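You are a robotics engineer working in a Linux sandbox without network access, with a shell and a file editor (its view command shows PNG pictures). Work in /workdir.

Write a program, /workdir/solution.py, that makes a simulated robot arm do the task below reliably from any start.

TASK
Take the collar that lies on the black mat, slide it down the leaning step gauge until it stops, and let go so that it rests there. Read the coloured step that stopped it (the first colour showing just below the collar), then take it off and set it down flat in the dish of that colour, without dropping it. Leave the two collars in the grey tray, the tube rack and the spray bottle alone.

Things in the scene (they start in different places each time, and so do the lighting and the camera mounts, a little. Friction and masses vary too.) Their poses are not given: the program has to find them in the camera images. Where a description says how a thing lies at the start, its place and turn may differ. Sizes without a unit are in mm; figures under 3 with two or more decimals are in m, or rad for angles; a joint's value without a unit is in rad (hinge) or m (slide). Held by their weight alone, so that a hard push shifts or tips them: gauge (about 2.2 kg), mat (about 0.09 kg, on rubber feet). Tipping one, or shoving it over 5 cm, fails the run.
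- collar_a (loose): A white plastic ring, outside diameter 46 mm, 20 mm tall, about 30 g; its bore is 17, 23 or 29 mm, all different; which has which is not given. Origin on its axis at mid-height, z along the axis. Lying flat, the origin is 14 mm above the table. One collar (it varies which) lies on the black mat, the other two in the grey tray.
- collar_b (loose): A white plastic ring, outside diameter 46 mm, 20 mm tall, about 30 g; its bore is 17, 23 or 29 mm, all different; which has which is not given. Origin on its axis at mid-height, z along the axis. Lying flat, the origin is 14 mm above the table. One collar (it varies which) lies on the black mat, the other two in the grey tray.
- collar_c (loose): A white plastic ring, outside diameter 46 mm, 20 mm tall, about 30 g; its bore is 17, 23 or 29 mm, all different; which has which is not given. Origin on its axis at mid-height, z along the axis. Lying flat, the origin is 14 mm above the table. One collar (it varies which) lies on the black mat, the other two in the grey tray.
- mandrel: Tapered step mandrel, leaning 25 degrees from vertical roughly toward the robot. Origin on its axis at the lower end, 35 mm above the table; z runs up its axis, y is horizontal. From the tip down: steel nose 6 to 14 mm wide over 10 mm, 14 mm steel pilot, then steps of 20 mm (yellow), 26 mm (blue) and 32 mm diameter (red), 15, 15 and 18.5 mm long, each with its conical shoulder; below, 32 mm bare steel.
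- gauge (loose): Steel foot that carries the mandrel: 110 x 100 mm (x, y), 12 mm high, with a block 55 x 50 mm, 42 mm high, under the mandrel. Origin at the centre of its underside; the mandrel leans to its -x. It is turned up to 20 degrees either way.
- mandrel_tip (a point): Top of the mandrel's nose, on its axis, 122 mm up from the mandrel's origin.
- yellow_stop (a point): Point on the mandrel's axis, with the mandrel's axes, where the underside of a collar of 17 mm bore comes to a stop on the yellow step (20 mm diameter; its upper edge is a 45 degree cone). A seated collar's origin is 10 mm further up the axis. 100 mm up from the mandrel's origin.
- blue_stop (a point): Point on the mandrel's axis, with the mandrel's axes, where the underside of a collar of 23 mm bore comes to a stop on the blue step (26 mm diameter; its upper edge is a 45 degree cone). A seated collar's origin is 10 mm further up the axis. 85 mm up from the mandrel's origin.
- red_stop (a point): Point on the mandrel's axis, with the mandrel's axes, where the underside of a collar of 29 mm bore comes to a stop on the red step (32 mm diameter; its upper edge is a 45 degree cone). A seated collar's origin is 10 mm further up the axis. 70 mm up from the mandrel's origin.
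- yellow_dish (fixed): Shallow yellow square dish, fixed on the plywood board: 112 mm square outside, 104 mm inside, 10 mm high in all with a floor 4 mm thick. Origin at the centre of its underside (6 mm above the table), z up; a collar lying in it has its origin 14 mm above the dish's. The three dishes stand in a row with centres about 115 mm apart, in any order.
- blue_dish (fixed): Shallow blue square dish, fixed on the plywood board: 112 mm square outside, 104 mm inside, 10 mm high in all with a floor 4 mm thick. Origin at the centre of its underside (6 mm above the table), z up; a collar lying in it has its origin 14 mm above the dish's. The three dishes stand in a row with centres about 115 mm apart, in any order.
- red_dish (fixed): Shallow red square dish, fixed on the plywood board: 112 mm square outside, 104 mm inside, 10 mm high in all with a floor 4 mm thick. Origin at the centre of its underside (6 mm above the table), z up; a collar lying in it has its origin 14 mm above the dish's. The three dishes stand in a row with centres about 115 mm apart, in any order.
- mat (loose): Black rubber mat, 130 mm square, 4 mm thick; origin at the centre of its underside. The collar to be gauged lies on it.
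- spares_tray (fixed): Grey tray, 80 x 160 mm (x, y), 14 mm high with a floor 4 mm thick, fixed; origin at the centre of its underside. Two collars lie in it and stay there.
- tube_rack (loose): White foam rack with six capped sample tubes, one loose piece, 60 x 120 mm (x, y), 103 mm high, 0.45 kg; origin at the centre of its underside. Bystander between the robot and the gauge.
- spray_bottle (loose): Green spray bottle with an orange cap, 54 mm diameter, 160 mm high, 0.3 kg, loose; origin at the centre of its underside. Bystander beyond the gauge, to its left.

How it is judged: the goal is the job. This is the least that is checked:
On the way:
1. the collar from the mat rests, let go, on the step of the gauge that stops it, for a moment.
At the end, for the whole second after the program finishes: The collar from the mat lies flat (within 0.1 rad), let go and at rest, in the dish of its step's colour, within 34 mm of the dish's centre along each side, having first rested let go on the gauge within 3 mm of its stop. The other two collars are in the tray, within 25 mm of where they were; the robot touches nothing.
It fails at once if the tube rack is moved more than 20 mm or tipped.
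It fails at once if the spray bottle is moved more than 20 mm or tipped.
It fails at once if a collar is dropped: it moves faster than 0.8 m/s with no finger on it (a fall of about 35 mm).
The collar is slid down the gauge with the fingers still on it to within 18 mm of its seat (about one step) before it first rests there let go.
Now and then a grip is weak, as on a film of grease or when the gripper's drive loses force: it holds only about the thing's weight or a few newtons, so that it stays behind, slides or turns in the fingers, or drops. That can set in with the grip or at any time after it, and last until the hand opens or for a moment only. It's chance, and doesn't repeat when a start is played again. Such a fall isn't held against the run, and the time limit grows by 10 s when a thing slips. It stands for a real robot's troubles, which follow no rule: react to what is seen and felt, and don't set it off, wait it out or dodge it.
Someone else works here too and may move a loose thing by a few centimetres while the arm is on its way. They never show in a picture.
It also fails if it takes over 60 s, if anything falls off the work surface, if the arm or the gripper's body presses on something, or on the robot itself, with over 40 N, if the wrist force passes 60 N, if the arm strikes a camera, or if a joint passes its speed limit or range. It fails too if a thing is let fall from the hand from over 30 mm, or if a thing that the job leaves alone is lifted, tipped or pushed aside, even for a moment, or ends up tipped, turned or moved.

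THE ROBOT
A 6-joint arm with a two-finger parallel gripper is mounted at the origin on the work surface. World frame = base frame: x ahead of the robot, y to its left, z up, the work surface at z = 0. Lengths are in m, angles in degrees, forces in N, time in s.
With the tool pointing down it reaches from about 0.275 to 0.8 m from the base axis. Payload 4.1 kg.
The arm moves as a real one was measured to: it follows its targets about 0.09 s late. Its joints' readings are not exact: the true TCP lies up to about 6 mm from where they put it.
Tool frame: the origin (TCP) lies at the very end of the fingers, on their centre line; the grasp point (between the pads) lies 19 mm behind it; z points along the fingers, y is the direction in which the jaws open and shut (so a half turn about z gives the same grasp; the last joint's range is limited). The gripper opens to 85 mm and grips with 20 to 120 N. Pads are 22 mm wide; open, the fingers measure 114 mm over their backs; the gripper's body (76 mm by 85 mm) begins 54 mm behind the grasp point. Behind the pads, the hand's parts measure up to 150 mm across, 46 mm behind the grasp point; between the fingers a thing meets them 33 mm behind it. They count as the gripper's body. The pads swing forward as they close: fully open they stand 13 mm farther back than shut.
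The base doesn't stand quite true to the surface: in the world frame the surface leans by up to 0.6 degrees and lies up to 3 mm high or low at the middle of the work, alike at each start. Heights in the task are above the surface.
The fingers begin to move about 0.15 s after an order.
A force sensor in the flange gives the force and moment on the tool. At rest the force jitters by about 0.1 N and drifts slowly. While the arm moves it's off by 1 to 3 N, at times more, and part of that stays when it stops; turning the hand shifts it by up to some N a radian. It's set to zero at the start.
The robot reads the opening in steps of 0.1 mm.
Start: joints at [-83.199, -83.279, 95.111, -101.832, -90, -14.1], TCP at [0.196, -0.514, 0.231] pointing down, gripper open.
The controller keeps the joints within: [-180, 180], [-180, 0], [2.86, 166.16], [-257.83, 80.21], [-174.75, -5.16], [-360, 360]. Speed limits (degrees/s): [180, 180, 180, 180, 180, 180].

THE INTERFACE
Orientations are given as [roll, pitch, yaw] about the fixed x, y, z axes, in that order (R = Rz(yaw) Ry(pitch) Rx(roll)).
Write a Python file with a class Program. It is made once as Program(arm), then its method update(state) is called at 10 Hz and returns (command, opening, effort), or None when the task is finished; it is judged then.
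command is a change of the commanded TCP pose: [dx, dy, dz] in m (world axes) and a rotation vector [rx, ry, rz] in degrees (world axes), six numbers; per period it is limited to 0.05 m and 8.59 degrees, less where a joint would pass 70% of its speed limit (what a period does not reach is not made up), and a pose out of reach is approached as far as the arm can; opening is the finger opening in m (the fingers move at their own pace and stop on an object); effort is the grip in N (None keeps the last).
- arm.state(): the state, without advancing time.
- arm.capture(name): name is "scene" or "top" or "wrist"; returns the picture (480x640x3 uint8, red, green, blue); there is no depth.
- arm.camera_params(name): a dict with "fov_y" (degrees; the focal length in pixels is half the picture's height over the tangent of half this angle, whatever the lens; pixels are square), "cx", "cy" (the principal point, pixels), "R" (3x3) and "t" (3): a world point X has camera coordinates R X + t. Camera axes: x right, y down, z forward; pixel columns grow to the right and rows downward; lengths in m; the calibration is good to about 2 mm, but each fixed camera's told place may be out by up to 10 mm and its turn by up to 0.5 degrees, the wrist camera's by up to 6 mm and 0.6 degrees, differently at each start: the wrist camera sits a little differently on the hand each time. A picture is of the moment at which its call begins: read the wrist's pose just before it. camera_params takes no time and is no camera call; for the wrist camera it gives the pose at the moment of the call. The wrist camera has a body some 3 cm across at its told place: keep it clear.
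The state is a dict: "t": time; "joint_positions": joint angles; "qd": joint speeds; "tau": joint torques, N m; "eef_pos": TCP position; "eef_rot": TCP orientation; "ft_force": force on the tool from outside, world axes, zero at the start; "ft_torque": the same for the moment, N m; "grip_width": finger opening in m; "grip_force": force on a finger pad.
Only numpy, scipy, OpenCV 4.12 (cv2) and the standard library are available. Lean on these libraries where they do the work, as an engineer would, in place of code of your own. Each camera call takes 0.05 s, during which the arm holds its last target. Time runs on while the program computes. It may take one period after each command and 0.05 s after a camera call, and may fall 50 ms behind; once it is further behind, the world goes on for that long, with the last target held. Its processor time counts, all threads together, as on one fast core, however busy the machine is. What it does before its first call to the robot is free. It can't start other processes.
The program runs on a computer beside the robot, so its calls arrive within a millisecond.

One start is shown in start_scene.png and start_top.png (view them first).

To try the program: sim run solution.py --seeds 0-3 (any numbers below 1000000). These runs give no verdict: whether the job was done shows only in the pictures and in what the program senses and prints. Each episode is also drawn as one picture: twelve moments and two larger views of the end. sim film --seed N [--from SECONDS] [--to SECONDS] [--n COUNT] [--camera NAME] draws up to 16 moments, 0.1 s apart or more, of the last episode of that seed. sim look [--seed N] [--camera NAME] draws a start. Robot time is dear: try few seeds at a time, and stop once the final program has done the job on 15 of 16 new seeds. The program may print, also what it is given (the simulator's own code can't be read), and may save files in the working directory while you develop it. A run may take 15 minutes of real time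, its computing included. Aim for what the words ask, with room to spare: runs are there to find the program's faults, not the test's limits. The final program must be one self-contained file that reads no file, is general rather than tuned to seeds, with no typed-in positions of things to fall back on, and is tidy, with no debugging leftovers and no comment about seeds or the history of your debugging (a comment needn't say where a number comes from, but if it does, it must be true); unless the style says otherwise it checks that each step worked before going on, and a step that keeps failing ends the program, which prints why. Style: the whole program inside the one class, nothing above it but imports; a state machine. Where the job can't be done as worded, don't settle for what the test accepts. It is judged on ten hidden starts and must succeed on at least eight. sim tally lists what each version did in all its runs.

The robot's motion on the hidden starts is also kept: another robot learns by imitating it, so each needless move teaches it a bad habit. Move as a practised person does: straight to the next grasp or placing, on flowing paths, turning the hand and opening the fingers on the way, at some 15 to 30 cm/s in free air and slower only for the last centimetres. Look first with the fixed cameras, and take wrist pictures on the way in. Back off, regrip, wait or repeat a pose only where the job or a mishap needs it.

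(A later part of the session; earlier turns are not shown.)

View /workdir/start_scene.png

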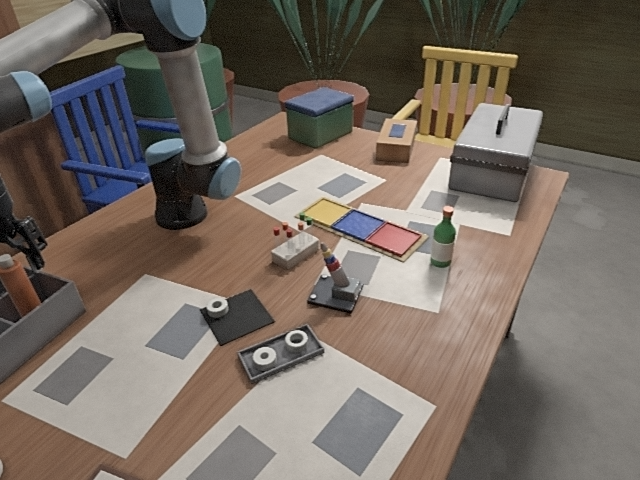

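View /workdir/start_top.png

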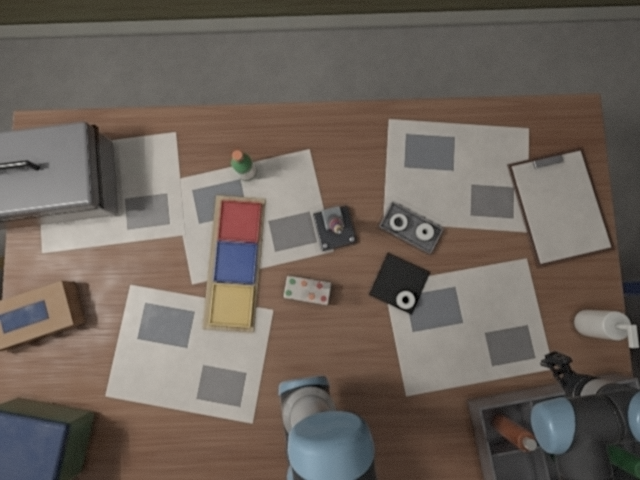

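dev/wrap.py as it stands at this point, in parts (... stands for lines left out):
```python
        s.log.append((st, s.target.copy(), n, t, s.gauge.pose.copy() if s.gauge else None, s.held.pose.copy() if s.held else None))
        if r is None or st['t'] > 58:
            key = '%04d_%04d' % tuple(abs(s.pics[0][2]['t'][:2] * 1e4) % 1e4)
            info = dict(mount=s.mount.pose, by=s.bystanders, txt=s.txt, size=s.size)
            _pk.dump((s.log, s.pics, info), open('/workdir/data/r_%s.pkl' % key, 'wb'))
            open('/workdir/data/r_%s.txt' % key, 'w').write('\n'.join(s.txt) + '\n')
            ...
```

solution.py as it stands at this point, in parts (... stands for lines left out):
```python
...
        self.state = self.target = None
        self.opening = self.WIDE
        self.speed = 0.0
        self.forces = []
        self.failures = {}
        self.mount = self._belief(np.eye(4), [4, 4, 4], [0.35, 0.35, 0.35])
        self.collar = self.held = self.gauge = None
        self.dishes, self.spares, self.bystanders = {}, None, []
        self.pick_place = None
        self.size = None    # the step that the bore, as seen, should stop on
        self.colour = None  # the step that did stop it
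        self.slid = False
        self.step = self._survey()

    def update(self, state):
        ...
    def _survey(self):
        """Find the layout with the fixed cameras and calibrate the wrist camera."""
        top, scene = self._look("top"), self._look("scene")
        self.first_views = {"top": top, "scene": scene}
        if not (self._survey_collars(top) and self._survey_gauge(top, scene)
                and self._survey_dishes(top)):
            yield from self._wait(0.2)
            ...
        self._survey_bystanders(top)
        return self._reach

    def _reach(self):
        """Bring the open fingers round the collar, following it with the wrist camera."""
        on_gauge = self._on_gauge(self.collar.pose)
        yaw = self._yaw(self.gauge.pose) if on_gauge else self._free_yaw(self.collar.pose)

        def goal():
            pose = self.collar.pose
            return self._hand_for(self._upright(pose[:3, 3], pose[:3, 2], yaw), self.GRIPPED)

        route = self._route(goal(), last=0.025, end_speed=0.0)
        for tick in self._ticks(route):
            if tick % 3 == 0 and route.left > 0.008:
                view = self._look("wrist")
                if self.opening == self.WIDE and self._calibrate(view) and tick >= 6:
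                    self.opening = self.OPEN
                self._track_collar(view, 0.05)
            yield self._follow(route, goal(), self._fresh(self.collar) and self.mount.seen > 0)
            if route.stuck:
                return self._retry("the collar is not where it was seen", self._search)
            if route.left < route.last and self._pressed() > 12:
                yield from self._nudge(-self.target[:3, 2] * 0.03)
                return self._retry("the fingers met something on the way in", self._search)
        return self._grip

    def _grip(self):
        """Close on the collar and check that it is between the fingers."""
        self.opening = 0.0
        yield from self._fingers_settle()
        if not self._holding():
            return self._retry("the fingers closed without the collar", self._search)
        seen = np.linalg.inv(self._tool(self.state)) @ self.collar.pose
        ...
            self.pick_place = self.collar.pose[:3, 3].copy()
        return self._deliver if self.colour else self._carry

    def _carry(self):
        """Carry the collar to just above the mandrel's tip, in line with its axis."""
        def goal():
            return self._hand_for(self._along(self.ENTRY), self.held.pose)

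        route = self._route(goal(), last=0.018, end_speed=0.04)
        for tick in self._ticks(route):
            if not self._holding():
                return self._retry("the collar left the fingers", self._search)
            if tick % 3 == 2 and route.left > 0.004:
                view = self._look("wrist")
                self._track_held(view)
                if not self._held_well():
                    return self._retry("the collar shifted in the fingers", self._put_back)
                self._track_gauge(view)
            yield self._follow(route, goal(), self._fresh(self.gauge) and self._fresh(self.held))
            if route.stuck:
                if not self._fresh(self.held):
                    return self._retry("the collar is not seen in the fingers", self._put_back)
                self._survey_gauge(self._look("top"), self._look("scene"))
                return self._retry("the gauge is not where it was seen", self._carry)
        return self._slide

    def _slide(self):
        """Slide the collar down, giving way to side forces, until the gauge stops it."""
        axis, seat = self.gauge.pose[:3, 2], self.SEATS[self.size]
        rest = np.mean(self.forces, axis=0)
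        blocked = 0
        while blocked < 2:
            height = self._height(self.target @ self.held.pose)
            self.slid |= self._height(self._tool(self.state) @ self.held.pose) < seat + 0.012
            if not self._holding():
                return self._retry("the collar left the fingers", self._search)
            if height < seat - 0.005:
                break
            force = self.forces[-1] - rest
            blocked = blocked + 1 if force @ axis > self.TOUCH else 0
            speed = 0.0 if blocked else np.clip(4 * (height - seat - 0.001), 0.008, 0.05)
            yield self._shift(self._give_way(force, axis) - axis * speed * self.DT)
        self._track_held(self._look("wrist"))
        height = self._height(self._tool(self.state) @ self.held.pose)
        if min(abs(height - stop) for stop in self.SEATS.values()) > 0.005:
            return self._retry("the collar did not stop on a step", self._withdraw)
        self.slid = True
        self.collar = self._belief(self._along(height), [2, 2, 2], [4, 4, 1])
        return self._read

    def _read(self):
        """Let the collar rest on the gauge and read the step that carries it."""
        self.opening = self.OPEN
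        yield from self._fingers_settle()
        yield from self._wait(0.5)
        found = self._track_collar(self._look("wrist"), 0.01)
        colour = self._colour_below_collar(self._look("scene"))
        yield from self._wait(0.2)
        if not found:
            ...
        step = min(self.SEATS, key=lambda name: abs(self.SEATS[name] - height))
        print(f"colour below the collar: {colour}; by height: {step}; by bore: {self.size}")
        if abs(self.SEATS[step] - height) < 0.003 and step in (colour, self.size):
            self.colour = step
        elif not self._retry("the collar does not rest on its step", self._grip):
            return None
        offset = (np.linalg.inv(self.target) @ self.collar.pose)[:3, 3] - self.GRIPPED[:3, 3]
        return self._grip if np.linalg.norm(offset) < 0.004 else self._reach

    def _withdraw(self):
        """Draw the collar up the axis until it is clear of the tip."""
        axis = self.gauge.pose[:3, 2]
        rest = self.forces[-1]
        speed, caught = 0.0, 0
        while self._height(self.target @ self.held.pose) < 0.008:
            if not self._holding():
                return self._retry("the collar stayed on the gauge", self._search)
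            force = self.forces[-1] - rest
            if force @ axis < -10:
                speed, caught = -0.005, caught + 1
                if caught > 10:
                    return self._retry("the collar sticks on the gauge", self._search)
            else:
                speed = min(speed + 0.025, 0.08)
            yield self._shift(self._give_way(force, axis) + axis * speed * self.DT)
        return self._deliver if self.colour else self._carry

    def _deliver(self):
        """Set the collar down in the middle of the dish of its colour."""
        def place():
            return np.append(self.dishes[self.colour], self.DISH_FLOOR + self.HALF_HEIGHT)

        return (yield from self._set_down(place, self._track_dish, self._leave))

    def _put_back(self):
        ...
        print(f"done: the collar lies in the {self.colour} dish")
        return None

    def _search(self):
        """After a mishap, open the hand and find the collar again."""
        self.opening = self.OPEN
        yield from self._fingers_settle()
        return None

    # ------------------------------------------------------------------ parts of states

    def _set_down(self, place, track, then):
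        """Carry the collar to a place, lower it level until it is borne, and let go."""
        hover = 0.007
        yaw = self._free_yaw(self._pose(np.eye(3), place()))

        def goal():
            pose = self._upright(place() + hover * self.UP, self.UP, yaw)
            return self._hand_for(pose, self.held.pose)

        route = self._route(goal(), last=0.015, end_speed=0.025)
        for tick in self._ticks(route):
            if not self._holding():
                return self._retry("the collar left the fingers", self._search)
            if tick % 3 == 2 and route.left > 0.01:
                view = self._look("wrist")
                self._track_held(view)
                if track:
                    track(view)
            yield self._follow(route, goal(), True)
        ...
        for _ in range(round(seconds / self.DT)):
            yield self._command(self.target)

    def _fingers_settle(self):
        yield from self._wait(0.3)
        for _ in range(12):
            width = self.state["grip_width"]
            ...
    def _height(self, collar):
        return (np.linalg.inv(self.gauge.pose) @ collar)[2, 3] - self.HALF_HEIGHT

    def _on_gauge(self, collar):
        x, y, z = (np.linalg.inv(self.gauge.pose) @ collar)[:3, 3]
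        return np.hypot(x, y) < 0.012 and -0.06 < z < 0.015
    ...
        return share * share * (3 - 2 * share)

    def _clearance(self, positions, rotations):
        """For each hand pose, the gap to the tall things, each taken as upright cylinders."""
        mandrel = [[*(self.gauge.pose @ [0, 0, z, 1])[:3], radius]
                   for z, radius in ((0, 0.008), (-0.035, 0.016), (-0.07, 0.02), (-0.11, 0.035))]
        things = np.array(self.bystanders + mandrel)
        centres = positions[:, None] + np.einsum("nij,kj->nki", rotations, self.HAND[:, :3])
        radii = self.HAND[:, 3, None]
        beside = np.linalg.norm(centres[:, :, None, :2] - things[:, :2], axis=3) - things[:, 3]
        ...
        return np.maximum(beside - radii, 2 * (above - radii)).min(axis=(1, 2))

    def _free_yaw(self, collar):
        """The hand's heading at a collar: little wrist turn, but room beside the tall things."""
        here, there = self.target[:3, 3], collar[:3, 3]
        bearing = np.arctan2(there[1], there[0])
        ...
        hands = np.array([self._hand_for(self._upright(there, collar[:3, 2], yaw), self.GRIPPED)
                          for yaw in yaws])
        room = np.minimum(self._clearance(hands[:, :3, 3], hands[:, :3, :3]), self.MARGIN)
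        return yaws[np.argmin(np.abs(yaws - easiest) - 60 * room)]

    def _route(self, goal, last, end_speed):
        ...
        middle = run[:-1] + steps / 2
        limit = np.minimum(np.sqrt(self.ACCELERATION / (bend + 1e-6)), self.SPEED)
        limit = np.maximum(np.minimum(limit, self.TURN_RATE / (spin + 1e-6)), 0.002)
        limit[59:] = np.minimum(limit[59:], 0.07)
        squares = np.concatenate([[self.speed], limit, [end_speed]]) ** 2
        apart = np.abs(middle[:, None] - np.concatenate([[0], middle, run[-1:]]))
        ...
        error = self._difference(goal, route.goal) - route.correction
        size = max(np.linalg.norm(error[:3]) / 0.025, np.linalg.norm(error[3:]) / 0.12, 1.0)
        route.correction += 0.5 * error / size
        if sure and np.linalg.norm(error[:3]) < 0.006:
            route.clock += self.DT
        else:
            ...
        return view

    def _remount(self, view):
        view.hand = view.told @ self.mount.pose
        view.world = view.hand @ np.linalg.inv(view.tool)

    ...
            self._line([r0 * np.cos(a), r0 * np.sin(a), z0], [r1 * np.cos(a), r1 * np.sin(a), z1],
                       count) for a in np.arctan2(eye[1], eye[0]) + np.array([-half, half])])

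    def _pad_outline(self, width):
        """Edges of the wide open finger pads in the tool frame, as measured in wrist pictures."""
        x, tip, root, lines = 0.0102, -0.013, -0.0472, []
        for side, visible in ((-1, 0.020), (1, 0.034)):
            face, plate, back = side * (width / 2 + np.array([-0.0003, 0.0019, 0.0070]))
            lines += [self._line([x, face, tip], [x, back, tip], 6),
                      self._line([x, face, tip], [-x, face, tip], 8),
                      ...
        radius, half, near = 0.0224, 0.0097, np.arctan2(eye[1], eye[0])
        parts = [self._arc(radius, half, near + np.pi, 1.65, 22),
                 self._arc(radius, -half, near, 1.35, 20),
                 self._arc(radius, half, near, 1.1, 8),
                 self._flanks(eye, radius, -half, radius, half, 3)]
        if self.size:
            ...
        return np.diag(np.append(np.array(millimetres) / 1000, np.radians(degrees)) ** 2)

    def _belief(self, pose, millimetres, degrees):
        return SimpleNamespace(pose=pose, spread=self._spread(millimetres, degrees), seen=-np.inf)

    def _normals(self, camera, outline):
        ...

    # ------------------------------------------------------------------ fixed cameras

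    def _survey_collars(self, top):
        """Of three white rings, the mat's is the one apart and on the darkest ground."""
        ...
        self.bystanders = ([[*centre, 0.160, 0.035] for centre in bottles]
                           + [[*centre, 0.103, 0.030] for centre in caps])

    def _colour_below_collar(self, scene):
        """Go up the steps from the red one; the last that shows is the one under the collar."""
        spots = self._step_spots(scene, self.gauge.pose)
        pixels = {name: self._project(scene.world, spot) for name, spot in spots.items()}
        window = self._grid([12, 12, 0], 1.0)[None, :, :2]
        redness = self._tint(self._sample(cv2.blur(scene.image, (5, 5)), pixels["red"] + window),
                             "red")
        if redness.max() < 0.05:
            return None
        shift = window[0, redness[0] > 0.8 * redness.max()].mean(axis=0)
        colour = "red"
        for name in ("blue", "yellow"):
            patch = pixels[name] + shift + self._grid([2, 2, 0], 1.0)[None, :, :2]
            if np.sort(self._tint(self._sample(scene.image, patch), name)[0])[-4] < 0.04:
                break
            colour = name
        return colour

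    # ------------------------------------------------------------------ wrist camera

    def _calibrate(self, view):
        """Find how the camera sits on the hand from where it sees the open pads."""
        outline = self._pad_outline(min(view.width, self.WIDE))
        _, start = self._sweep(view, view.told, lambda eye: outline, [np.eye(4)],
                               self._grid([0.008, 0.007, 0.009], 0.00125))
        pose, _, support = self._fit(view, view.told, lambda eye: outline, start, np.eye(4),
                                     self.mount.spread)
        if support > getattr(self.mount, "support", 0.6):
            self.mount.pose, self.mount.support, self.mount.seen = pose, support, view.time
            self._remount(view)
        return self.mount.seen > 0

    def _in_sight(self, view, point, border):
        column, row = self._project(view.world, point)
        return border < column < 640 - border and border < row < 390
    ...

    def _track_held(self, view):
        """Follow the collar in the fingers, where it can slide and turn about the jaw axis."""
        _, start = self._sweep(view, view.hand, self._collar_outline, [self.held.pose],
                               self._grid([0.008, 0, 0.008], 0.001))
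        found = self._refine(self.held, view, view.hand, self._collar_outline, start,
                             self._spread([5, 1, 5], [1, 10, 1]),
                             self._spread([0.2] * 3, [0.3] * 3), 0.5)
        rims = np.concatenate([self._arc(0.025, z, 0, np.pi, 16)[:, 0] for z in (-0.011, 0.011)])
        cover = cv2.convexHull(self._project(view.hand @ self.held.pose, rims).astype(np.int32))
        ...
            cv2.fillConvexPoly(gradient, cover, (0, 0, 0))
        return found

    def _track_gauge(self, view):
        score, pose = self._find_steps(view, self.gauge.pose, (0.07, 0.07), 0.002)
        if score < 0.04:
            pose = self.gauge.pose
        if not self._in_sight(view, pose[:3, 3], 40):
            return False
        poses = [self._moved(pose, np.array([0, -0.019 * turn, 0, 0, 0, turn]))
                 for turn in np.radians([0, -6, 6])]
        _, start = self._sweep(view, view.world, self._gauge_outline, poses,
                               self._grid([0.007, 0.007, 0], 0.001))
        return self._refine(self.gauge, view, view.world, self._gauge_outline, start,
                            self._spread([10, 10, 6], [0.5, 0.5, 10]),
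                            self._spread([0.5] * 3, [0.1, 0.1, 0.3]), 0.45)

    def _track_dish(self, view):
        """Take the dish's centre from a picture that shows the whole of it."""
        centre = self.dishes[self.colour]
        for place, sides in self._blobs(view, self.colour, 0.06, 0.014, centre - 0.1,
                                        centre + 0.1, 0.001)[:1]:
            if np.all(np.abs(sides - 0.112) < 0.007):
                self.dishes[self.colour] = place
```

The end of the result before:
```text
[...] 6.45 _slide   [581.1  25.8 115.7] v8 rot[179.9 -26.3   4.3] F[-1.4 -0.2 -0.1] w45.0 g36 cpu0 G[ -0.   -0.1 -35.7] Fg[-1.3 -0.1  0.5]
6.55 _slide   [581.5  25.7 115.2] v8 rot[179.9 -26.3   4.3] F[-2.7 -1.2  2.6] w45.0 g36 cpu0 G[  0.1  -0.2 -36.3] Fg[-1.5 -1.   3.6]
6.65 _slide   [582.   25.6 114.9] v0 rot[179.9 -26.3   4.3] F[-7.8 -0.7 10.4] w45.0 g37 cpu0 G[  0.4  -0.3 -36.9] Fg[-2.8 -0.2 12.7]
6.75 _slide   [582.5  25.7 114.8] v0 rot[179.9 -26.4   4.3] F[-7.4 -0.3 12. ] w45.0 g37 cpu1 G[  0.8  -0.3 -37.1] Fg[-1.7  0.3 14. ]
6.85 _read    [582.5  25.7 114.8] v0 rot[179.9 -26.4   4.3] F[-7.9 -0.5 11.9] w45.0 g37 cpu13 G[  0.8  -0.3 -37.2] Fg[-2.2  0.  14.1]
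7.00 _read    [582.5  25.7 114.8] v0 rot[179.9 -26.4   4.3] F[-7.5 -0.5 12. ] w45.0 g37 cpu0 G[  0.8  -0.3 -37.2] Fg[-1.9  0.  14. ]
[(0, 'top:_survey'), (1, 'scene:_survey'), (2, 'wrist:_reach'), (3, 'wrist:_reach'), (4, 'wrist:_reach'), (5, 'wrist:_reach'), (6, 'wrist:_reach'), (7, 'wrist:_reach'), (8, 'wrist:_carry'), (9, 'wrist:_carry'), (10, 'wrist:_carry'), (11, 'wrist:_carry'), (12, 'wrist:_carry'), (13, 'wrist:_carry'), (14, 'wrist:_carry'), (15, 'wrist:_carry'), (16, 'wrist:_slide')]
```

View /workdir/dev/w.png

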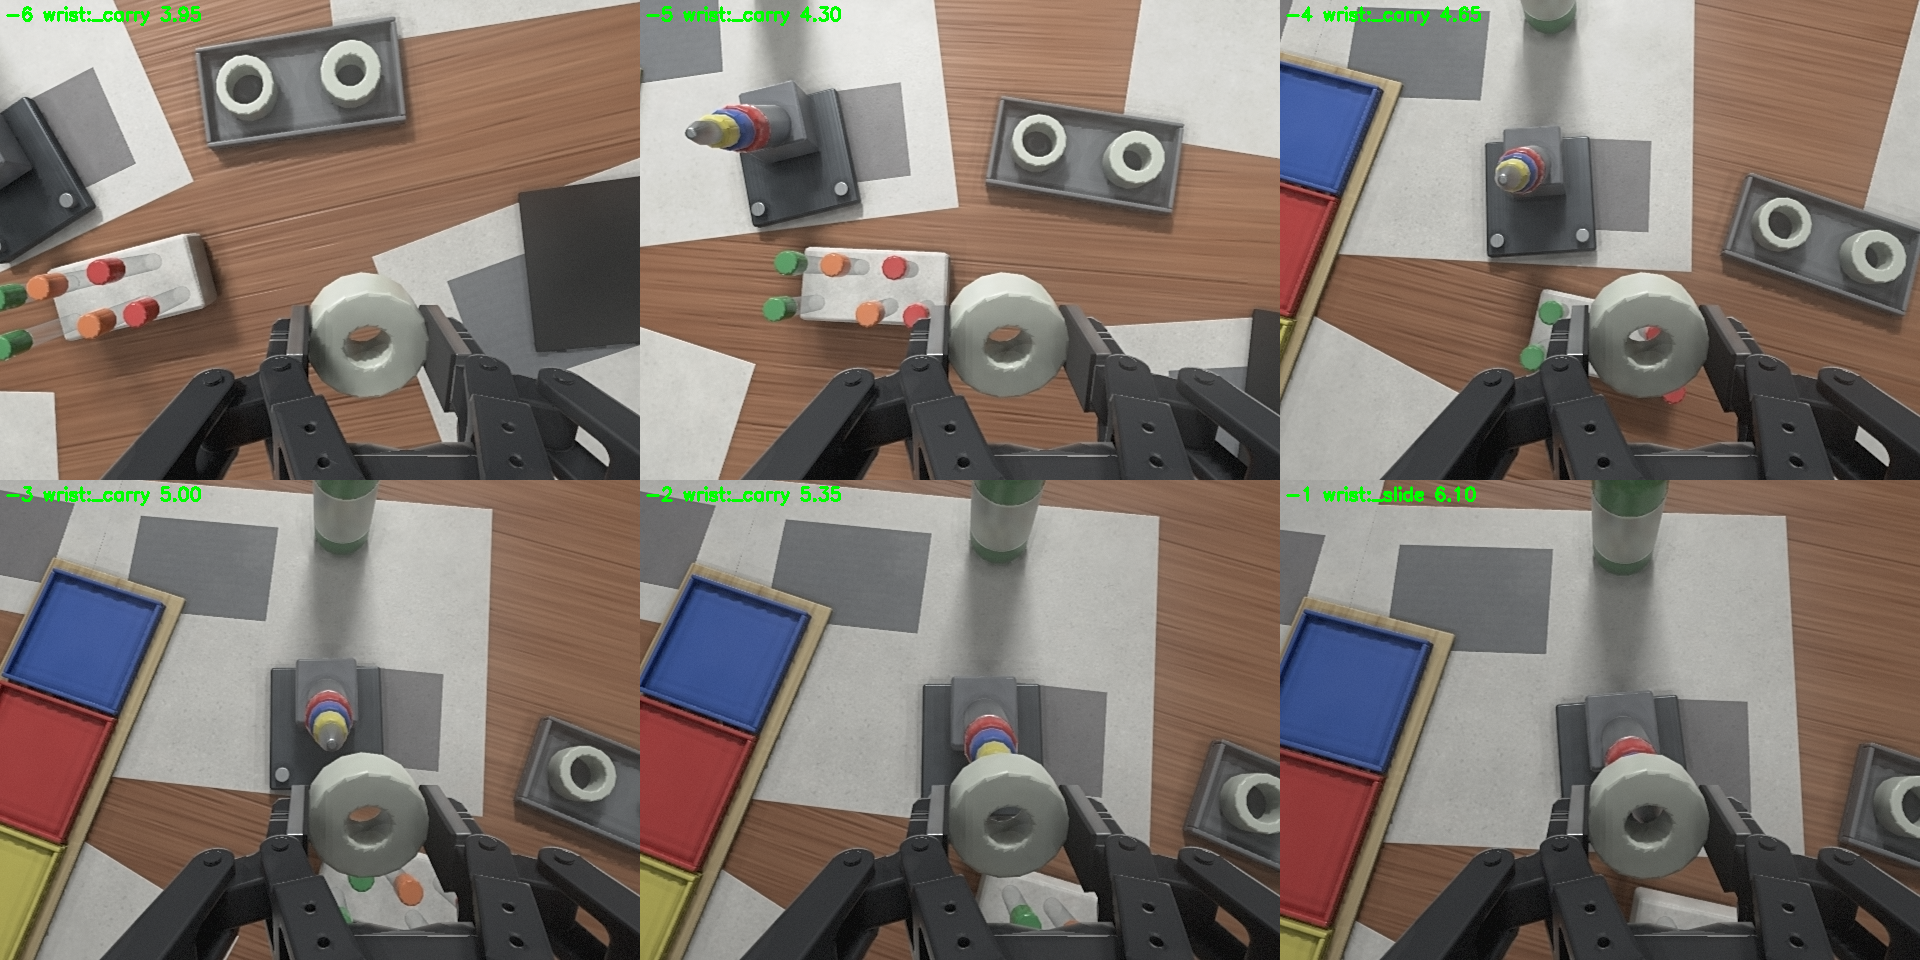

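```bash
cd /workdir; cat > dev/rp.py <<'E'
import sys,pickle,glob,numpy as np,cv2
sys.path.insert(0,'/workdir')
from solution import Program
from scipy.spatial.transform import Rotation as Ro
np.set_printoptions(precision=2,suppress=True,linewidth=170)
class Arm:
    def set(s,pic): s.pic=pic
    def state(s): return s.pic[1]
    def camera_params(s,n): return s.pic[2]
    def capture(s,n): return s.pic[3]
def load(f):
    log,pics,info=pickle.load(open(f,'rb'));p=Program(Arm());return p,log,pics,info
def look(p,pic):
    p.arm.set(pic);p.state=pic[1];return p._look(pic[0].split(':')[0])
def draw(p,v,cam,seg,box,z=4):
    q=p._project(cam,seg).mean(1);lo=np.array(box[:2])
    im=cv2.warpAffine(v.image[:,:,::-1].astype('u1'),np.array([[z,0,-z*lo[0]],[0,z,-z*lo[1]]],float),(box[2]*z,box[3]*z),flags=cv2.INTER_CUBIC)
    for a in q:cv2.circle(im,tuple(((a-lo)*z).round().astype(int).tolist()),2,(0,255,0),-1)
    return im
E
cat > dev/t6.py <<'E'
from rp import *
ims=[]
for f in sorted(glob.glob('data/r_*.pkl')):
    p,log,pics,info=load(f);print(f)
    for pic in pics[2:5]:
        p.mount=p._belief(np.eye(4),[4]*3,[.35]*3);v=look(p,pic);p._calibrate(v);print(p.mount.pose[:3,3]*1e3,Ro.from_matrix(p.mount.pose[:3,:3]).as_rotvec(degrees=True),p.mount.support)
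    p.mount.pose=info['mount'];p.size=info['size']
    pic=[q for q in pics if q[0]=='wrist:_carry'][0];v=look(p,pic);H=[l[5] for l in log if l[0]['t']>=pic[1]['t']][0]
    ims.append(draw(p,v,v.hand@H,p._collar_outline(p._eye(v.hand@H)),[300,260,160,160],3))
    pic=[q for q in pics if q[0]=='wrist:_carry'][-1];v=look(p,pic);H=[l[5] for l in log if l[0]['t']>=pic[1]['t']][0]
    ims.append(draw(p,v,v.hand@H,p._collar_outline(p._eye(v.hand@H)),[300,260,160,160],3))
    for pic in pics:
        if pic[0]=='scene:_read':
            v=look(p,pic);p.gauge=p._belief([l[4] for l in log if l[2]=='_read'][0],[1]*3,[1]*3)
            px={n:p._project(v.world,s) for n,s in p._step_spots(v,p.gauge.pose).items()};w=p._grid([12,12,0],1.)[None,:,:2]
            r=p._tint(p._sample(cv2.blur(v.image,(5,5)),px['red']+w),'red');sh=w[0,r[0]>.8*r.max()].mean(0);print(r.max(),sh,px)
            for n in('blue','yellow'):print(n,p._tint(p._sample(v.image,px[n]+sh+p._grid([2,2,0],1.)[None,:,:2]),n).reshape(5,5))
cv2.imwrite('dev/w.png',np.vstack([np.hstack(ims[0::2]),np.hstack(ims[1::2])]))
E
python3 dev/t6.py
```

View /workdir/dev/w.png

```text
data/r_0101_5531.pkl
[-3.99  0.96 -3.56] [ 0.07 -0.05  0.3 ] 0.8571428571428571
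[-4.2   1.19 -3.06] [-0.09  0.06  0.35] 0.9047619047619048
[-4.31  1.07 -2.72] [0.02 0.05 0.31] 0.8928571428571429
0.25234216 [-3.   -4.17] {'yellow': array([342.39, 269.73]), 'blue': array([344.42, 276.56]), 'red': array([346.66, 284.1 ])}
blue [[0.08 0.1  0.12 0.14 0.16]
 [0.13 0.13 0.14 0.16 0.17]
 [0.15 0.15 0.16 0.17 0.17]
 [0.16 0.16 0.16 0.16 0.15]
 [0.11 0.12 0.12 0.1  0.07]]
yellow [[0.02 0.02 0.02 0.03 0.04]
 [0.03 0.04 0.05 0.06 0.07]
 [0.05 0.06 0.08 0.09 0.08]
 [0.06 0.07 0.07 0.07 0.06]
 [0.05 0.05 0.05 0.05 0.04]]
data/r_0435_5590.pkl
[-2.56  2.15 -5.87] [ 0.4  -0.18 -0.14] 0.9047619047619048
[-2.77  2.23 -5.37] [ 0.44 -0.09 -0.12] 0.8928571428571429
[-2.74  2.23 -5.27] [ 0.44 -0.03 -0.07] 0.8571428571428571
0.14842616 [-1.11 -5.32] {'yellow': array([345.98, 228.06]), 'blue': array([347.62, 234.17]), 'red': array([349.44, 240.95])}
blue [[-0.01 -0.01 -0.   -0.    0.  ]
 [-0.    0.01  0.01  0.02  0.03]
 [ 0.01  0.02  0.03  0.03  0.03]
 [ 0.01  0.02  0.03  0.02  0.02]
 [-0.    0.    0.   -0.   -0.01]]
yellow [[0.01 0.01 0.01 0.01 0.01]
 [0.01 0.01 0.01 0.01 0.01]
 [0.01 0.01 0.01 0.01 0.01]
 [0.01 0.01 0.01 0.01 0.01]
 [0.01 0.01 0.   0.01 0.  ]]
data/r_0531_5557.pkl
[-1.81 -3.82 -5.01] [ 0.29 -0.17 -0.04] 0.8690476190476191
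[-2.07 -3.72 -4.44] [ 0.24 -0.12 -0.07] 0.8809523809523809
[-2.05 -3.75 -4.31] [ 0.28 -0.05 -0.03] 0.8809523809523809
data/r_0554_5351.pkl
[-0.01  0.2  -5.13] [ 0.14 -0.03 -0.03] 0.8809523809523809
[-0.37  0.25 -4.26] [ 0.2   0.05 -0.  ] 0.8928571428571429
[-0.33  0.29 -4.42] [ 0.17  0.01 -0.01] 0.8571428571428571
0.23905295 [-2.37  0.42] {'yellow': array([355.63, 229.54]), 'blue': array([358.06, 235.43]), 'red': array([360.73, 241.92])}
blue [[-0.02 -0.01 -0.    0.    0.01]
 [-0.01 -0.    0.01  0.02  0.05]
 [ 0.    0.02  0.04  0.08  0.12]
 [ 0.02  0.05  0.07  0.09  0.07]
 [ 0.02  0.04  0.04  0.03 -0.02]]
yellow [[0.01 0.01 0.01 0.01 0.01]
 [0.01 0.01 0.01 0.02 0.02]
 [0.02 0.02 0.02 0.02 0.02]
 [0.02 0.02 0.02 0.02 0.02]
 [0.02 0.02 0.02 0.02 0.02]]
```

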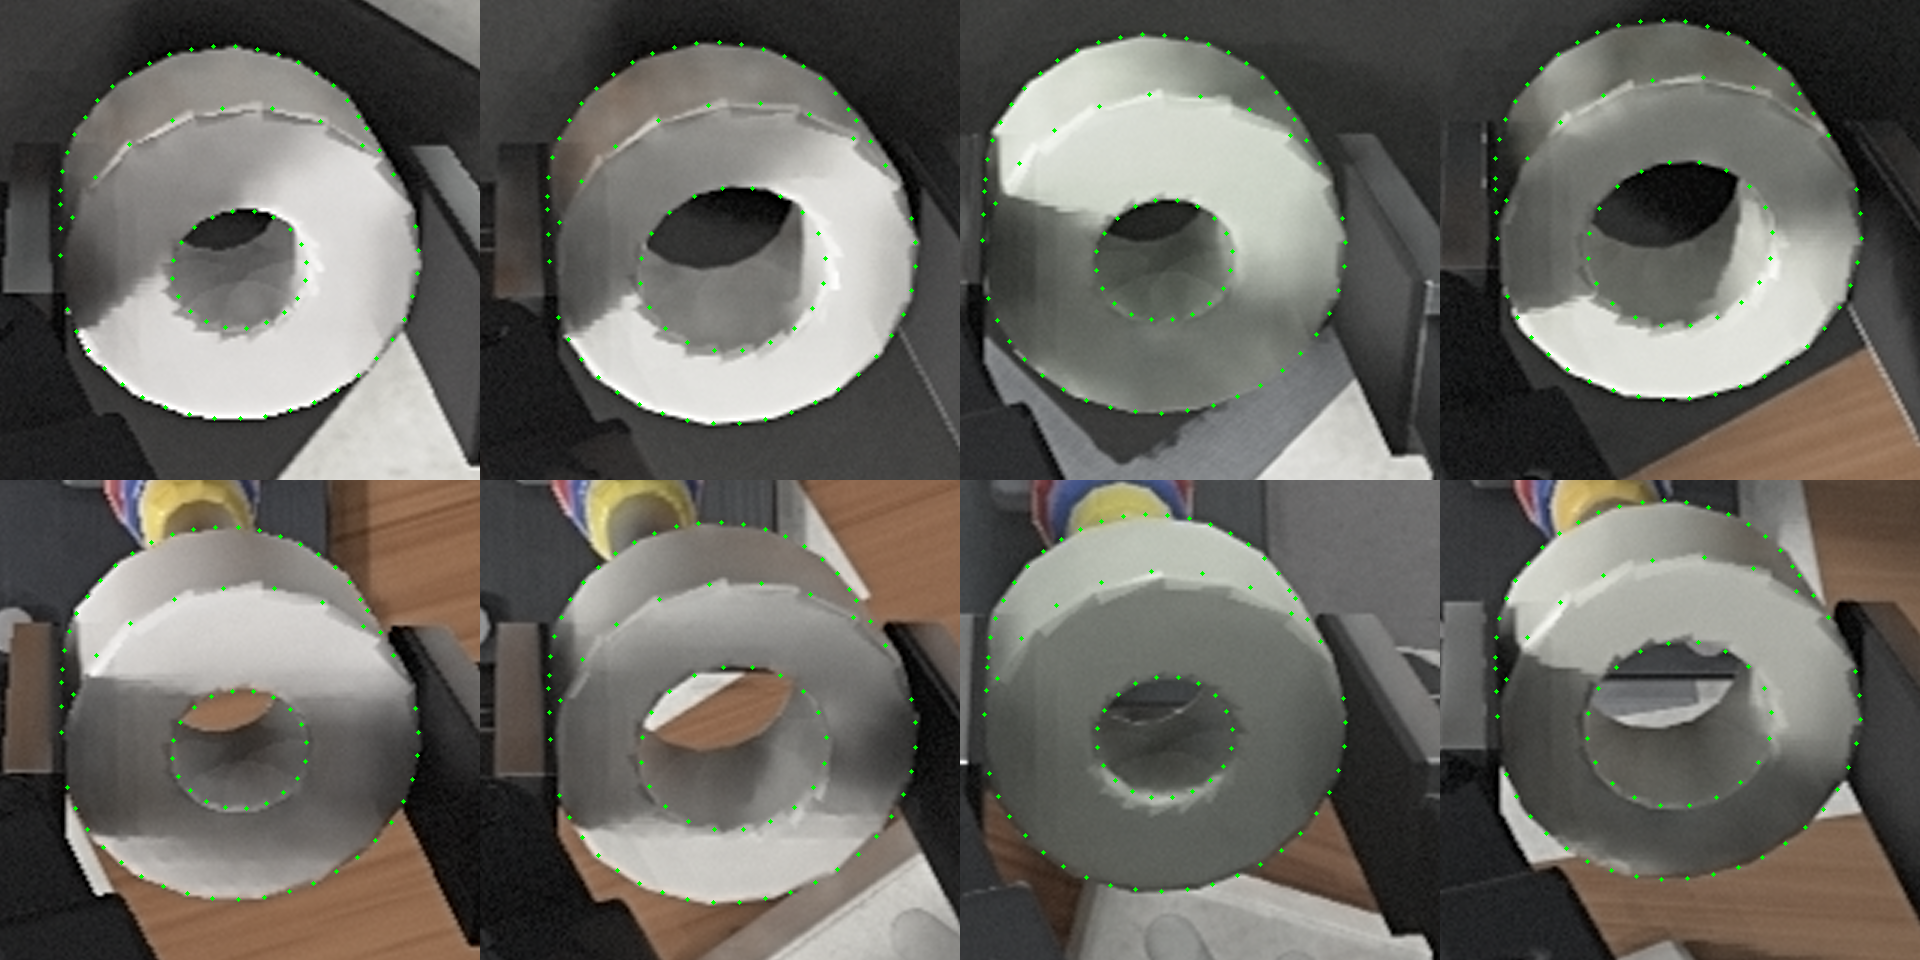

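```bash
cd /workdir; cat > dev/ed.py <<'E'
import re
class Ed:
    def __init__(s): s.t=open('/workdir/solution.py').read()
    def rep(s,a,b):
        assert s.t.count(a)==1,(s.t.count(a),a); s.t=s.t.replace(a,b)
    def fn(s,name,new):
        m=re.search(r'(    @staticmethod\n)?    def %s\(.*?\n(?=\n    (def |@|# ---)|\Z)'%name,s.t,re.S); assert m,name
        s.t=s.t[:m.start()]+(new.strip('\n')+'\n' if new else '')+s.t[m.end()+(0 if new else 1):]
    def save(s): open('/workdir/solution.py','w').write(s.t)
E
python3 - <<'E'
import sys;sys.path.insert(0,'dev')
from ed import Ed
e=Ed()
e.rep("        self.forces = []\n","        self.forces = []\n        self.free_force = np.zeros(3)  # the reading when last at the gauge and touching nothing\n")
e.rep("        self.first_views = {\"top\": top, \"scene\": scene}\n","")
e.rep("        self.slid = False\n","        self.slid = False   # whether the fingers have taken the collar down to its step\n        self.calibration = 0.0\n")
e.rep("self.mount = self._belief(np.eye(4), [4, 4, 4], [0.35, 0.35, 0.35])","self.mount = np.eye(4)  # correction to the wrist camera's told place on the hand")
e.rep("view.told @ self.mount.pose","view.told @ self.mount")
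e.fn('_reach','''
    def _reach(self):
        """Bring the open fingers round the collar, following it with the wrist camera."""
        on_gauge = self._on_gauge(self.collar.pose)
        yaw = self._yaw(self.gauge.pose) if on_gauge else self._free_yaw(self.collar.pose)

        def goal():
            pose = self.collar.pose
            return self._hand_for(self._upright(pose[:3, 3], pose[:3, 2], yaw), self.GRIPPED)

        route, seen = self._route(goal(), last=0.025, end_speed=0.0), self.calibration > 0
        for tick in self._ticks(route):
            if tick % 3 == 0 and route.left > 0.008:
                view = self._look("wrist")
                if self.opening == self.WIDE and self._calibrate(view) and tick >= 6:
                    self.opening = self.OPEN
                seen = self._track_collar(view, 0.05) and self.calibration > 0
            yield self._follow(route, goal(), seen)
            if route.stuck:
                return self._retry("the collar is not where it was seen", self._search)
            if route.left < route.last and np.linalg.norm(self.forces[-1] - self.forces[0]) > 10:
                yield from self._nudge(-self.target[:3, 2] * 0.04)
                return self._retry("the fingers met something on the way in", self._search)
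        return self._read if on_gauge and self.slid and not self.colour else self._grip
''')
e.rep('''        self.opening = 0.0
        yield from self._fingers_settle()
''','''        self.free_force = self.forces[-1]
        yield from self._set_fingers(0.0)
''')
e.fn('_carry','''
    def _carry(self):
        """Carry the collar to just above the mandrel's tip, in line with its axis."""
        def goal():
            return self._hand_for(self._along(self.ENTRY), self.held.pose)

        self.slid = False
        route, held, seen = self._route(goal(), last=0.018, end_speed=0.04), False, False
        for tick in self._ticks(route):
            if not self._holding():
                return self._retry("the collar left the fingers", self._search)
            if tick % 3 == 2 and route.left > 0.004:
                view = self._look("wrist")
                held = self._track_held(view)
                if not self._held_well():
                    return self._retry("the collar shifted in the fingers", self._put_back)
                seen = self._track_gauge(view)
            yield self._follow(route, goal(), held and seen)
            if route.stuck and not held:
                return self._retry("the collar is not seen in the fingers", self._put_back)
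            if route.stuck:
                yield from self._nudge(self.gauge.pose[:3, :3] @ [-0.03, 0, 0.05])
                return self._retry("the gauge is not where it was seen", self._carry)
        return self._slide
''')
e.fn('_slide','''
    def _slide(self):
        """Slide the collar down, giving way to side forces, until the gauge stops it."""
        axis, seat = self.gauge.pose[:3, 2], self.SEATS[self.size]
        self.free_force = np.mean(self.forces, axis=0)
        blocked = 0
        while blocked < 2:
            if not self._holding():
                return self._retry("the collar left the fingers", self._search)
            self.slid = self._held_height() < seat + 0.01
            if self._held_height() < seat - 0.003:
                # Nothing felt: either the fingers slide over it or it passes this step.
                self._track_held(self._look("wrist"))
                if self._held_height() > seat - 0.002 or seat == min(self.SEATS.values()):
                    break
                seat = max(stop for stop in self.SEATS.values() if stop < seat)
            force = self.forces[-1] - self.free_force
            blocked = blocked + 1 if force @ axis > self.TOUCH else 0
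            to_go = self._height(self.target @ self.held.pose) - seat
            speed = 0.0 if blocked else np.clip(4.5 * to_go, 0.008, 0.045)
            yield self._shift(self._give_way(force, axis) - axis * speed * self.DT)
        height = self._held_height()
        if min(abs(height - stop) for stop in self.SEATS.values()) > 0.005:
            return self._retry("the collar did not stop on a step", self._withdraw)
        self.slid = True
        self.collar = self._belief(self._along(height), [2, 2, 2], [4, 4, 1])
        return self._read
''')
e.rep('''        self.opening = self.OPEN
        yield from self._fingers_settle()
        yield from self._wait(0.5)
''','''        yield from self._set_fingers(self.OPEN)
        yield from self._wait(0.5)
''')
e.rep('''            self.colour = step
        elif not self._retry("the collar does not rest on its step", self._grip):
            return None
''','''            self.colour = step
        elif not self._retry("the collar does not rest on its step", self._grip):
            return None
        self.slid = False
''')
e.rep("< 0.004 else self._reach","< 0.003 else self._reach")
e.fn('_withdraw','''
    def _withdraw(self):
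        """Draw the collar up the axis until it is clear of the tip."""
        axis = self.gauge.pose[:3, 2]
        speed, caught = 0.0, 0
        while self._height(self.target @ self.held.pose) < (0.008 if self.colour else 0.03):
            if not self._holding():
                return self._retry("the collar stayed on the gauge", self._search)
            force = self.forces[-1] - self.free_force
            if force @ axis < -8:
                speed, caught = -0.005, caught + 1
                if caught > 10:
                    return self._retry("the collar sticks on the gauge", self._search)
            else:
                speed = min(speed + 0.025, 0.08)
            yield self._shift(self._give_way(force, axis) + axis * speed * self.DT)
        return self._deliver if self.colour else self._carry
''')
e.fn('_search','''
    def _search(self):
        """After a mishap, open the hand and look for the collar: here, then from above."""
        here = self.target[:2, 3]
        yield from self._set_fingers(self.OPEN if self.calibration else self.WIDE)
        if self._find_collar(self._look("wrist")):
            return self._reach
        if self.target[2, 3] < 0.17:
            yield from self._nudge(-self.target[:3, 2] * 0.07)
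        rings = [place for place, _ in self._rings(self._look("top"))
                 if cdist([place], self.spares).min() > 0.035]
        around = here + 0.2 * np.array([[0, 0], [0, 1], [-1, 0], [0, -1], [1, 0]])
        for place in [*rings[:1], *around]:
            bearing = np.arctan2(place[1], place[0])
            reach = np.clip(np.linalg.norm(place), 0.32, 0.72)
            above = self._upright([reach * np.cos(bearing), reach * np.sin(bearing), 0.22],
                                  self.UP, bearing)
            route = self._route(self._hand_for(above, self.GRIPPED), last=0.001, end_speed=0.0)
            for _ in self._ticks(route):
                yield self._follow(route, route.goal, True)
            if self._find_collar(self._look("wrist")):
                return self._reach
        print("giving up: the collar cannot be found")
        return None
''')
e.rep('''        self.opening = self.OPEN
        yield self._command(self._tool(self.state))
        yield from self._fingers_settle()
''','''        yield from self._set_fingers(self.OPEN)
''')
e.rep("    def _fingers_settle(self):\n","    def _set_fingers(self, opening):\n        \"\"\"Order an opening and wait until the fingers reach it or stop.\"\"\"\n        self.opening = opening\n")
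e.fn('_pressed','');e.fn('_fresh','')
e.rep('''    def _on_gauge(''','''    def _held_height(self):
        return self._height(self._tool(self.state) @ self.held.pose)

    def _on_gauge(''')
e.rep('''        things = np.array(self.bystanders + mandrel)
''','''        foot = self.gauge.pose[:2, 3] + self._gauge_level() @ [self.FOOT_FROM_TIP, 0]
        low = [[*foot, 0.012, 0.04]] + [[*place, 0.024, 0.012] for place in self.spares]
        things = np.array(self.bystanders + mandrel + low)
'''.replace("self._gauge_level() @ [self.FOOT_FROM_TIP, 0]","self.FOOT_FROM_TIP * np.array([np.cos(yaw), np.sin(yaw)])").replace("        foot =","        yaw = self._yaw(self.gauge.pose)\n        foot ="))
e.rep("For each hand pose, the gap to the tall things, each taken as upright cylinders.","For each hand pose, the gap to the things about, taken as upright cylinders.")
e.rep('''        return yaws[np.argmin(np.abs(yaws - easiest) - 60 * room)]''','''        slant = np.maximum(np.abs(hands[:, 2, 1]) - 0.05, 0)
        return yaws[np.argmin(np.abs(yaws - easiest) - 60 * room + 15 * slant)]''')
e.rep("little wrist turn, but room beside the tall things.","little wrist turn, but room and level jaws.")
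e.rep("np.minimum(limit[59:], 0.07)","np.minimum(limit[59:], 0.04 if self.failures else 0.07)")
e.rep("np.linalg.norm(error[:3]) < 0.006","np.linalg.norm(error[:3]) < 0.005")
e.rep("self._arc(radius, half, near, 1.1, 8)","self._arc(radius - 0.0006, half, near, 1.1, 8)")
e.rep("spread=self._spread(millimetres, degrees), seen=-np.inf)","spread=self._spread(millimetres, degrees))")
e.fn('_refine','''
    def _refine(self, belief, view, camera, model, start, loose, drift):
        """Update a belief from a picture, and tell whether the thing was seen.

        A fit that agrees with the belief is merged with it; one that does not means that the
        thing has moved, and replaces it if it is a good one.
        """
        pose, spread, support = self._fit(view, camera, model, start, start, loose)
        jump = self._difference(pose, belief.pose)
        doubt = spread + belief.spread + self._spread([0.7] * 3, [0.7] * 3)
        agrees = jump @ np.linalg.solve(doubt, jump) < 20
        if support < (0.45 if agrees else 0.6):
            return False
        if agrees:
            pose, spread, _ = self._fit(view, camera, model, pose, belief.pose,
                                        belief.spread + drift)
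        belief.pose, belief.spread = pose, spread
        return True
''')
e.fn('_survey_collars','''
    def _rings(self, top):
        """Up to three white rings, each with the brightness of the ground round it."""
        step, (low, high) = 0.002, self.WORK_AREA
        white = self._plan_view(top, low, high, 0.024, step).min(axis=2)
        radii = step * np.hypot(*np.mgrid[-18:19, -18:19])

        def band(inner, outer):
            kernel = ((radii >= inner) & (radii <= outer)).astype(np.float32)
            return cv2.filter2D(white, -1, kernel / kernel.sum())

        ground = band(0.027, 0.034)
        match = band(0.015, 0.021) - np.maximum(ground, band(0, 0.006))
        rings = []
        for _ in range(3):
            _, score, _, (column, row) = cv2.minMaxLoc(match)
            if score > 35:
                rings.append((low + step * np.array([column, row]), ground[row, column]))
            cv2.circle(match, (column, row), 20, 0, -1)
        return rings

    def _survey_collars(self, top):
        """The mat's collar is the one that lies apart and on the darkest ground."""
        rings = self._rings(top)
        if len(rings) < 3:
            return False
        places, grounds = zip(*rings)
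        pairs = [np.delete(places, k, axis=0) for k in range(3)]
        pick = np.argmin([ground + 1000 * np.linalg.norm(a - b)
                          for ground, (a, b) in zip(grounds, pairs)])
        self.spares = pairs[pick]
        self.collar = self._belief(self._pose(np.eye(3), [*places[pick], 0.014]),
                                   [15, 15, 5], [0.5, 0.5, 1])
        return True
''')
e.fn('_colour_below_collar','''
    def _colour_below_collar(self, scene):
        """Go up the steps from the red one; the last that shows is the one under the collar."""
        spots = self._step_spots(scene, self.gauge.pose)
        centre, axis = self.collar.pose[:3, 3], self.collar.pose[:3, 2]
        toward = np.cross(axis, np.cross(self._eye(scene.world) - centre, axis))
        spots["white"] = centre + 0.023 * toward / np.linalg.norm(toward)
        pixels = {name: self._project(scene.world, spot) for name, spot in spots.items()}
        red = self._tint(scene.image, "red")
        window = self._grid([12, 12, 0], 1.0)[None, :, :2]
        match = self._sample(cv2.blur(red, (5, 5)) - cv2.blur(red, (19, 19)),
                             pixels["red"] + window)[0]
        if match.max() < 0.03:
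            return None
        patch = window[0, match > 0.8 * match.max()].mean(axis=0) + self._grid([2, 2, 0], 1.0)[:, :2]
        samples = {name: self._sample(scene.image, (pixel + patch)[None])[0]
                   for name, pixel in pixels.items()}
        white = np.median(samples["white"], axis=0)
        colour = "red"
        for name in ("blue", "yellow"):
            if np.percentile(self._tint(samples[name] * white.mean() / white, name), 80) < 0.02:
                break
            colour = name
        return colour
''')
e.fn('_calibrate','''
    def _calibrate(self, view):
        """Find how the camera sits on the hand from where it sees the open pads."""
        outline = self._pad_outline()
        _, start = self._sweep(view, view.told, lambda eye: outline, [np.eye(4)],
                               self._grid([0.009, 0.008, 0.010], 0.00125))
        pose, _, support = self._fit(view, view.told, lambda eye: outline, start, np.eye(4),
                                     self._spread([4] * 3, [0.35] * 3))
        if support > max(self.calibration - 0.03, 0.6):
            self.mount, self.calibration = pose, support
            self._remount(view)
        return self.calibration > 0
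''')
e.rep("def _pad_outline(self, width)","def _pad_outline(self)");e.rep("(width / 2 + np","(self.WIDE / 2 + np")
e.fn('_track_collar','''
    def _match_collar(self, view, pose, reach):
        """Score and pose of the best collar near a pose, the spare ones aside."""
        distance = np.linalg.norm(self._eye(view.world) - pose[:3, 3])
        shifts = self._grid([reach, reach, 0], max(distance / 200, 0.0012))
        if not self._on_gauge(pose):
            shifts = shifts[cdist(pose[:2, 3] + shifts[:, :2], self.spares).min(axis=1) > 0.035]
        if len(shifts) == 0 or not self._in_sight(view, pose[:3, 3], 20):
            return 0.0, None
        return self._sweep(view, view.world, self._collar_outline, [pose], shifts)

    def _find_collar(self, view):
        """Look for a lost collar on the gauge's steps and all over the table in view."""
        tiles = self.target[:3, 3] * [1, 1, 0] + self._grid([0.29, 0.29, 0], 0.07)
        seats = [(self._along(stop), 0.005) for stop in self.SEATS.values()]
        flat = [(self._pose(np.eye(3), tile + 0.013 * self.UP), 0.036) for tile in tiles]
        matches = [self._match_collar(view, *guess) for guess in seats + flat]
        best, found = 0.6, None
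        for _, start in sorted(matches, key=lambda match: -match[0])[:5]:
            if start is not None:
                pose, _, support = self._fit(view, view.world, self._collar_outline, start, start,
                                             self._spread([10, 10, 8], [10, 10, 1]))
                if support > best:
                    best, found = support, pose
        if found is not None:
            self.collar = self._belief(found, [4, 4, 4], [5, 5, 1])
        return found is not None

    def _track_collar(self, view, reach):
        """Follow the collar while it is not held, and size its bore when first seen."""
        _, start = self._match_collar(view, self.collar.pose, reach)
        if start is None or not self._refine(
                self.collar, view, view.world, self._collar_outline, start,
                self._spread([10, 10, 6], [3, 3, 1]), self._spread([0.7] * 3, [0.1] * 3)):
            return False
        if self.size is None:
            scores = {size: self._sweep(view, view.world, lambda eye: self._bore_outline(size),
                                        [self.collar.pose], np.zeros((1, 3)))[0]
                      for size in self.BORES}
            second, first = sorted(scores, key=scores.get)[1:]
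            if scores[first] > scores[second] + 0.15:
                self.size = first
        return self.size is not None
''')
e.rep('''        _, start = self._sweep(view, view.hand, self._collar_outline, [self.held.pose],
                               self._grid([0.008, 0, 0.008], 0.001))
''','''        poses = [self._moved(self.held.pose, np.array([0, 0, 0, 0, turn, 0]))
                 for turn in np.radians([0, -10, 10, -20, 20, -30])]
        _, start = self._sweep(view, view.hand, self._collar_outline, poses,
                               self._grid([0.009, 0, 0.009], 0.001))
''')
e.rep("self._spread([0.2] * 3, [0.3] * 3), 0.5)","self._spread([0.2] * 3, [0.3] * 3))")
e.fn('_track_gauge','''
    def _track_gauge(self, view):
        """Follow the gauge: where it was, or where its coloured steps now show."""
        guesses = [self.gauge.pose]
        score, pose = self._find_steps(view, self.gauge.pose, (0.07, 0.07), 0.002)
        if score > 0.04 and np.linalg.norm(pose[:3, 3] - self.gauge.pose[:3, 3]) > 0.004:
            guesses.append(pose)
        poses = [self._moved(pose, np.array([0, -0.019 * turn, 0, 0, 0, turn]))
                 for pose in guesses if self._in_sight(view, pose[:3, 3], 40)
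                 for turn in np.radians([0, -5, 5, -10, 10])]
        if not poses:
            return False
        _, start = self._sweep(view, view.world, self._gauge_outline, poses,
                               self._grid([0.010, 0.010, 0], 0.001))
        return self._refine(self.gauge, view, view.world, self._gauge_outline, start,
                            self._spread([10, 10, 6], [0.5, 0.5, 10]),
                            self._spread([0.5] * 3, [0.1, 0.1, 0.3]))
''')
e.fn('_track_dish','''
    def _track_dish(self, view):
        """Take the dish's centre from a picture that shows the whole of it."""
        centre = self.dishes[self.colour]
        floor = self._plan_view(view, centre - 0.03, centre + 0.03, 0.014, 0.003)
        level = max(0.55 * np.median(self._tint(floor, self.colour)), 0.03)
        for place, sides in self._blobs(view, self.colour, level, 0.014, centre - 0.1,
                                        centre + 0.1, 0.001)[:1]:
            if np.all(np.abs(sides - 0.110) < 0.008):
                self.dishes[self.colour] = place
''')
e.save()
E
sed -i 's/s.mount.pose/s.mount/' dev/wrap.py
cat > dev/t7.py <<'E'
from rp import *
import time
for f in sorted(glob.glob('data/r_*.pkl')):
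    p,log,pics,info=load(f);p.size=info['size'];p.mount=info['mount'];out=[]
    top,sc=look(p,pics[0]),look(p,pics[1]);p._survey_collars(top);p._survey_gauge(top,sc);p._survey_dishes(top)
    print(f,p.gauge.pose[:2,3]*1e3,np.degrees(p._yaw(p.gauge.pose)));p.held=p._belief(p.GRIPPED.copy(),[1.5,.5,1.5],[1,2,1])
    for pic in pics:
        if pic[0]=='wrist:_carry':
            t=time.time();v=look(p,pic);a=p._track_held(v);b=p._track_gauge(v);print(a,b,p.held.pose[:3,3]*1e3,np.degrees(p.held.pose[:2,2]),p.gauge.pose[:3,3]*1e3,np.degrees(p._yaw(p.gauge.pose)).round(1),round(time.time()-t,3))
        if pic[0]=='scene:_read':
            p.collar.pose=p._along(p.SEATS[p.size]);print(p.size,p._colour_below_collar(look(p,pic)))
        if pic[0]=='wrist:_deliver':
            p.colour=p.size;p._track_dish(look(p,pic));print('   ',p.dishes[p.size]*1e3)
E
python3 dev/t7.py
```

```text
data/r_0101_5531.pkl [599.75 -84.76] -16.0
True False [-0.5  -0.03 -5.9 ] [ 1.   -0.96] [599.75 -84.76 145.6 ] -16.0 0.014
True False [-0.58  0.01 -5.82] [ 1.15 -1.34] [599.75 -84.76 145.6 ] -16.0 0.014
True False [-0.64  0.03 -5.81] [ 1.19 -1.57] [599.75 -84.76 145.6 ] -16.0 0.013
True False [-0.67  0.06 -5.64] [ 1.39 -1.71] [599.75 -84.76 145.6 ] -16.0 0.013
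True True [-0.62  0.14 -5.65] [ 1.76 -1.72] [594.33 -77.33 140.89] -15.2 0.031
True True [-0.61  0.13 -5.65] [ 1.96 -1.74] [594.65 -78.78 142.08] -15.5 0.025
True True [-0.6   0.13 -5.58] [ 2.05 -1.78] [611.75 -88.7  142.83] -15.5 0.029
True True [-0.6   0.12 -5.61] [ 2.11 -1.79] [611.61 -88.97 142.93] -15.6 0.024
yellow yellow
    [456. 332.]
    [456. 332.]
    [456. 332.]
    [442.82 329.14]
    [443.17 331.07]
    [444.34 331.42]
data/r_0435_5590.pkl [544.16   6.5 ] -20.0
True False [-0.43 -0.06 -5.91] [ 0.99 -0.69] [544.16   6.5  145.6 ] -20.0 0.011
True False [-0.48 -0.04 -5.83] [ 1.09 -0.94] [544.16   6.5  145.6 ] -20.0 0.012
True False [-0.5  -0.05 -5.73] [ 1.12 -0.96] [544.16   6.5  145.6 ] -20.0 0.011
True True [-0.5  -0.04 -5.6 ] [ 1.27 -1.09] [540.46  12.79 140.54] -18.4 0.03
True True [-0.47  0.05 -5.53] [ 1.46 -1.34] [540.82  10.83 142.26] -18.6 0.03
True True [-0.5   0.07 -5.53] [ 1.61 -1.38] [541.19  10.38 142.61] -18.6 0.023
blue blue
    [432. 292.]
    [432. 292.]
    [423.94 293.13]
    [424.19 293.85]
    [424.   294.05]
data/r_0531_5557.pkl [508.75  87.76] 16.0
True False [-0.2  -0.03 -6.17] [ 1.64 -0.31] [508.75  87.76 145.6 ] 16.0 0.012
True False [-0.23 -0.07 -5.92] [ 2.02 -0.64] [508.75  87.76 145.6 ] 16.0 0.012
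True False [-0.32 -0.13 -5.91] [ 1.94 -0.68] [508.75  87.76 145.6 ] 16.0 0.012
True False [-0.25 -0.1  -5.71] [ 2.1  -0.89] [508.75  87.76 145.6 ] 16.0 0.012
True False [-0.34  0.03 -5.76] [ 2.34 -0.99] [508.75  87.76 145.6 ] 16.0 0.012
True True [-0.41  0.16 -5.65] [ 2.24 -0.84] [516.21  80.85 144.47] 18.8 0.031
True True [-0.4   0.2  -5.49] [ 2.55 -0.81] [516.86  80.96 144.33] 18.9 0.024
True False [-0.5   0.24 -5.43] [ 2.44 -0.71] [516.86  80.96 144.33] 18.9 0.022
data/r_0554_5351.pkl [580.06 -10.33] 3.999999999999999
True False [ 0.07  0.11 -6.16] [ 1.66 -0.38] [580.06 -10.33 145.6 ] 4.0 0.011
True False [ 0.03  0.1  -6.04] [ 1.85 -0.4 ] [580.06 -10.33 145.6 ] 4.0 0.011
True True [ 0.01  0.2  -5.94] [ 2.08 -0.5 ] [567.16  26.63 142.5 ] 4.3 0.029
True True [-0.04  0.22 -5.95] [ 2.14 -0.43] [567.56  25.01 144.04] 4.2 0.023
True False [-0.06  0.25 -5.86] [ 2.3  -0.52] [567.56  25.01 144.04] 4.2 0.02
blue blue
    [540. 340.]
    [540. 340.]
    [532.91 348.8 ]
    [533.51 349.19]
    [534.29 349.02]
```

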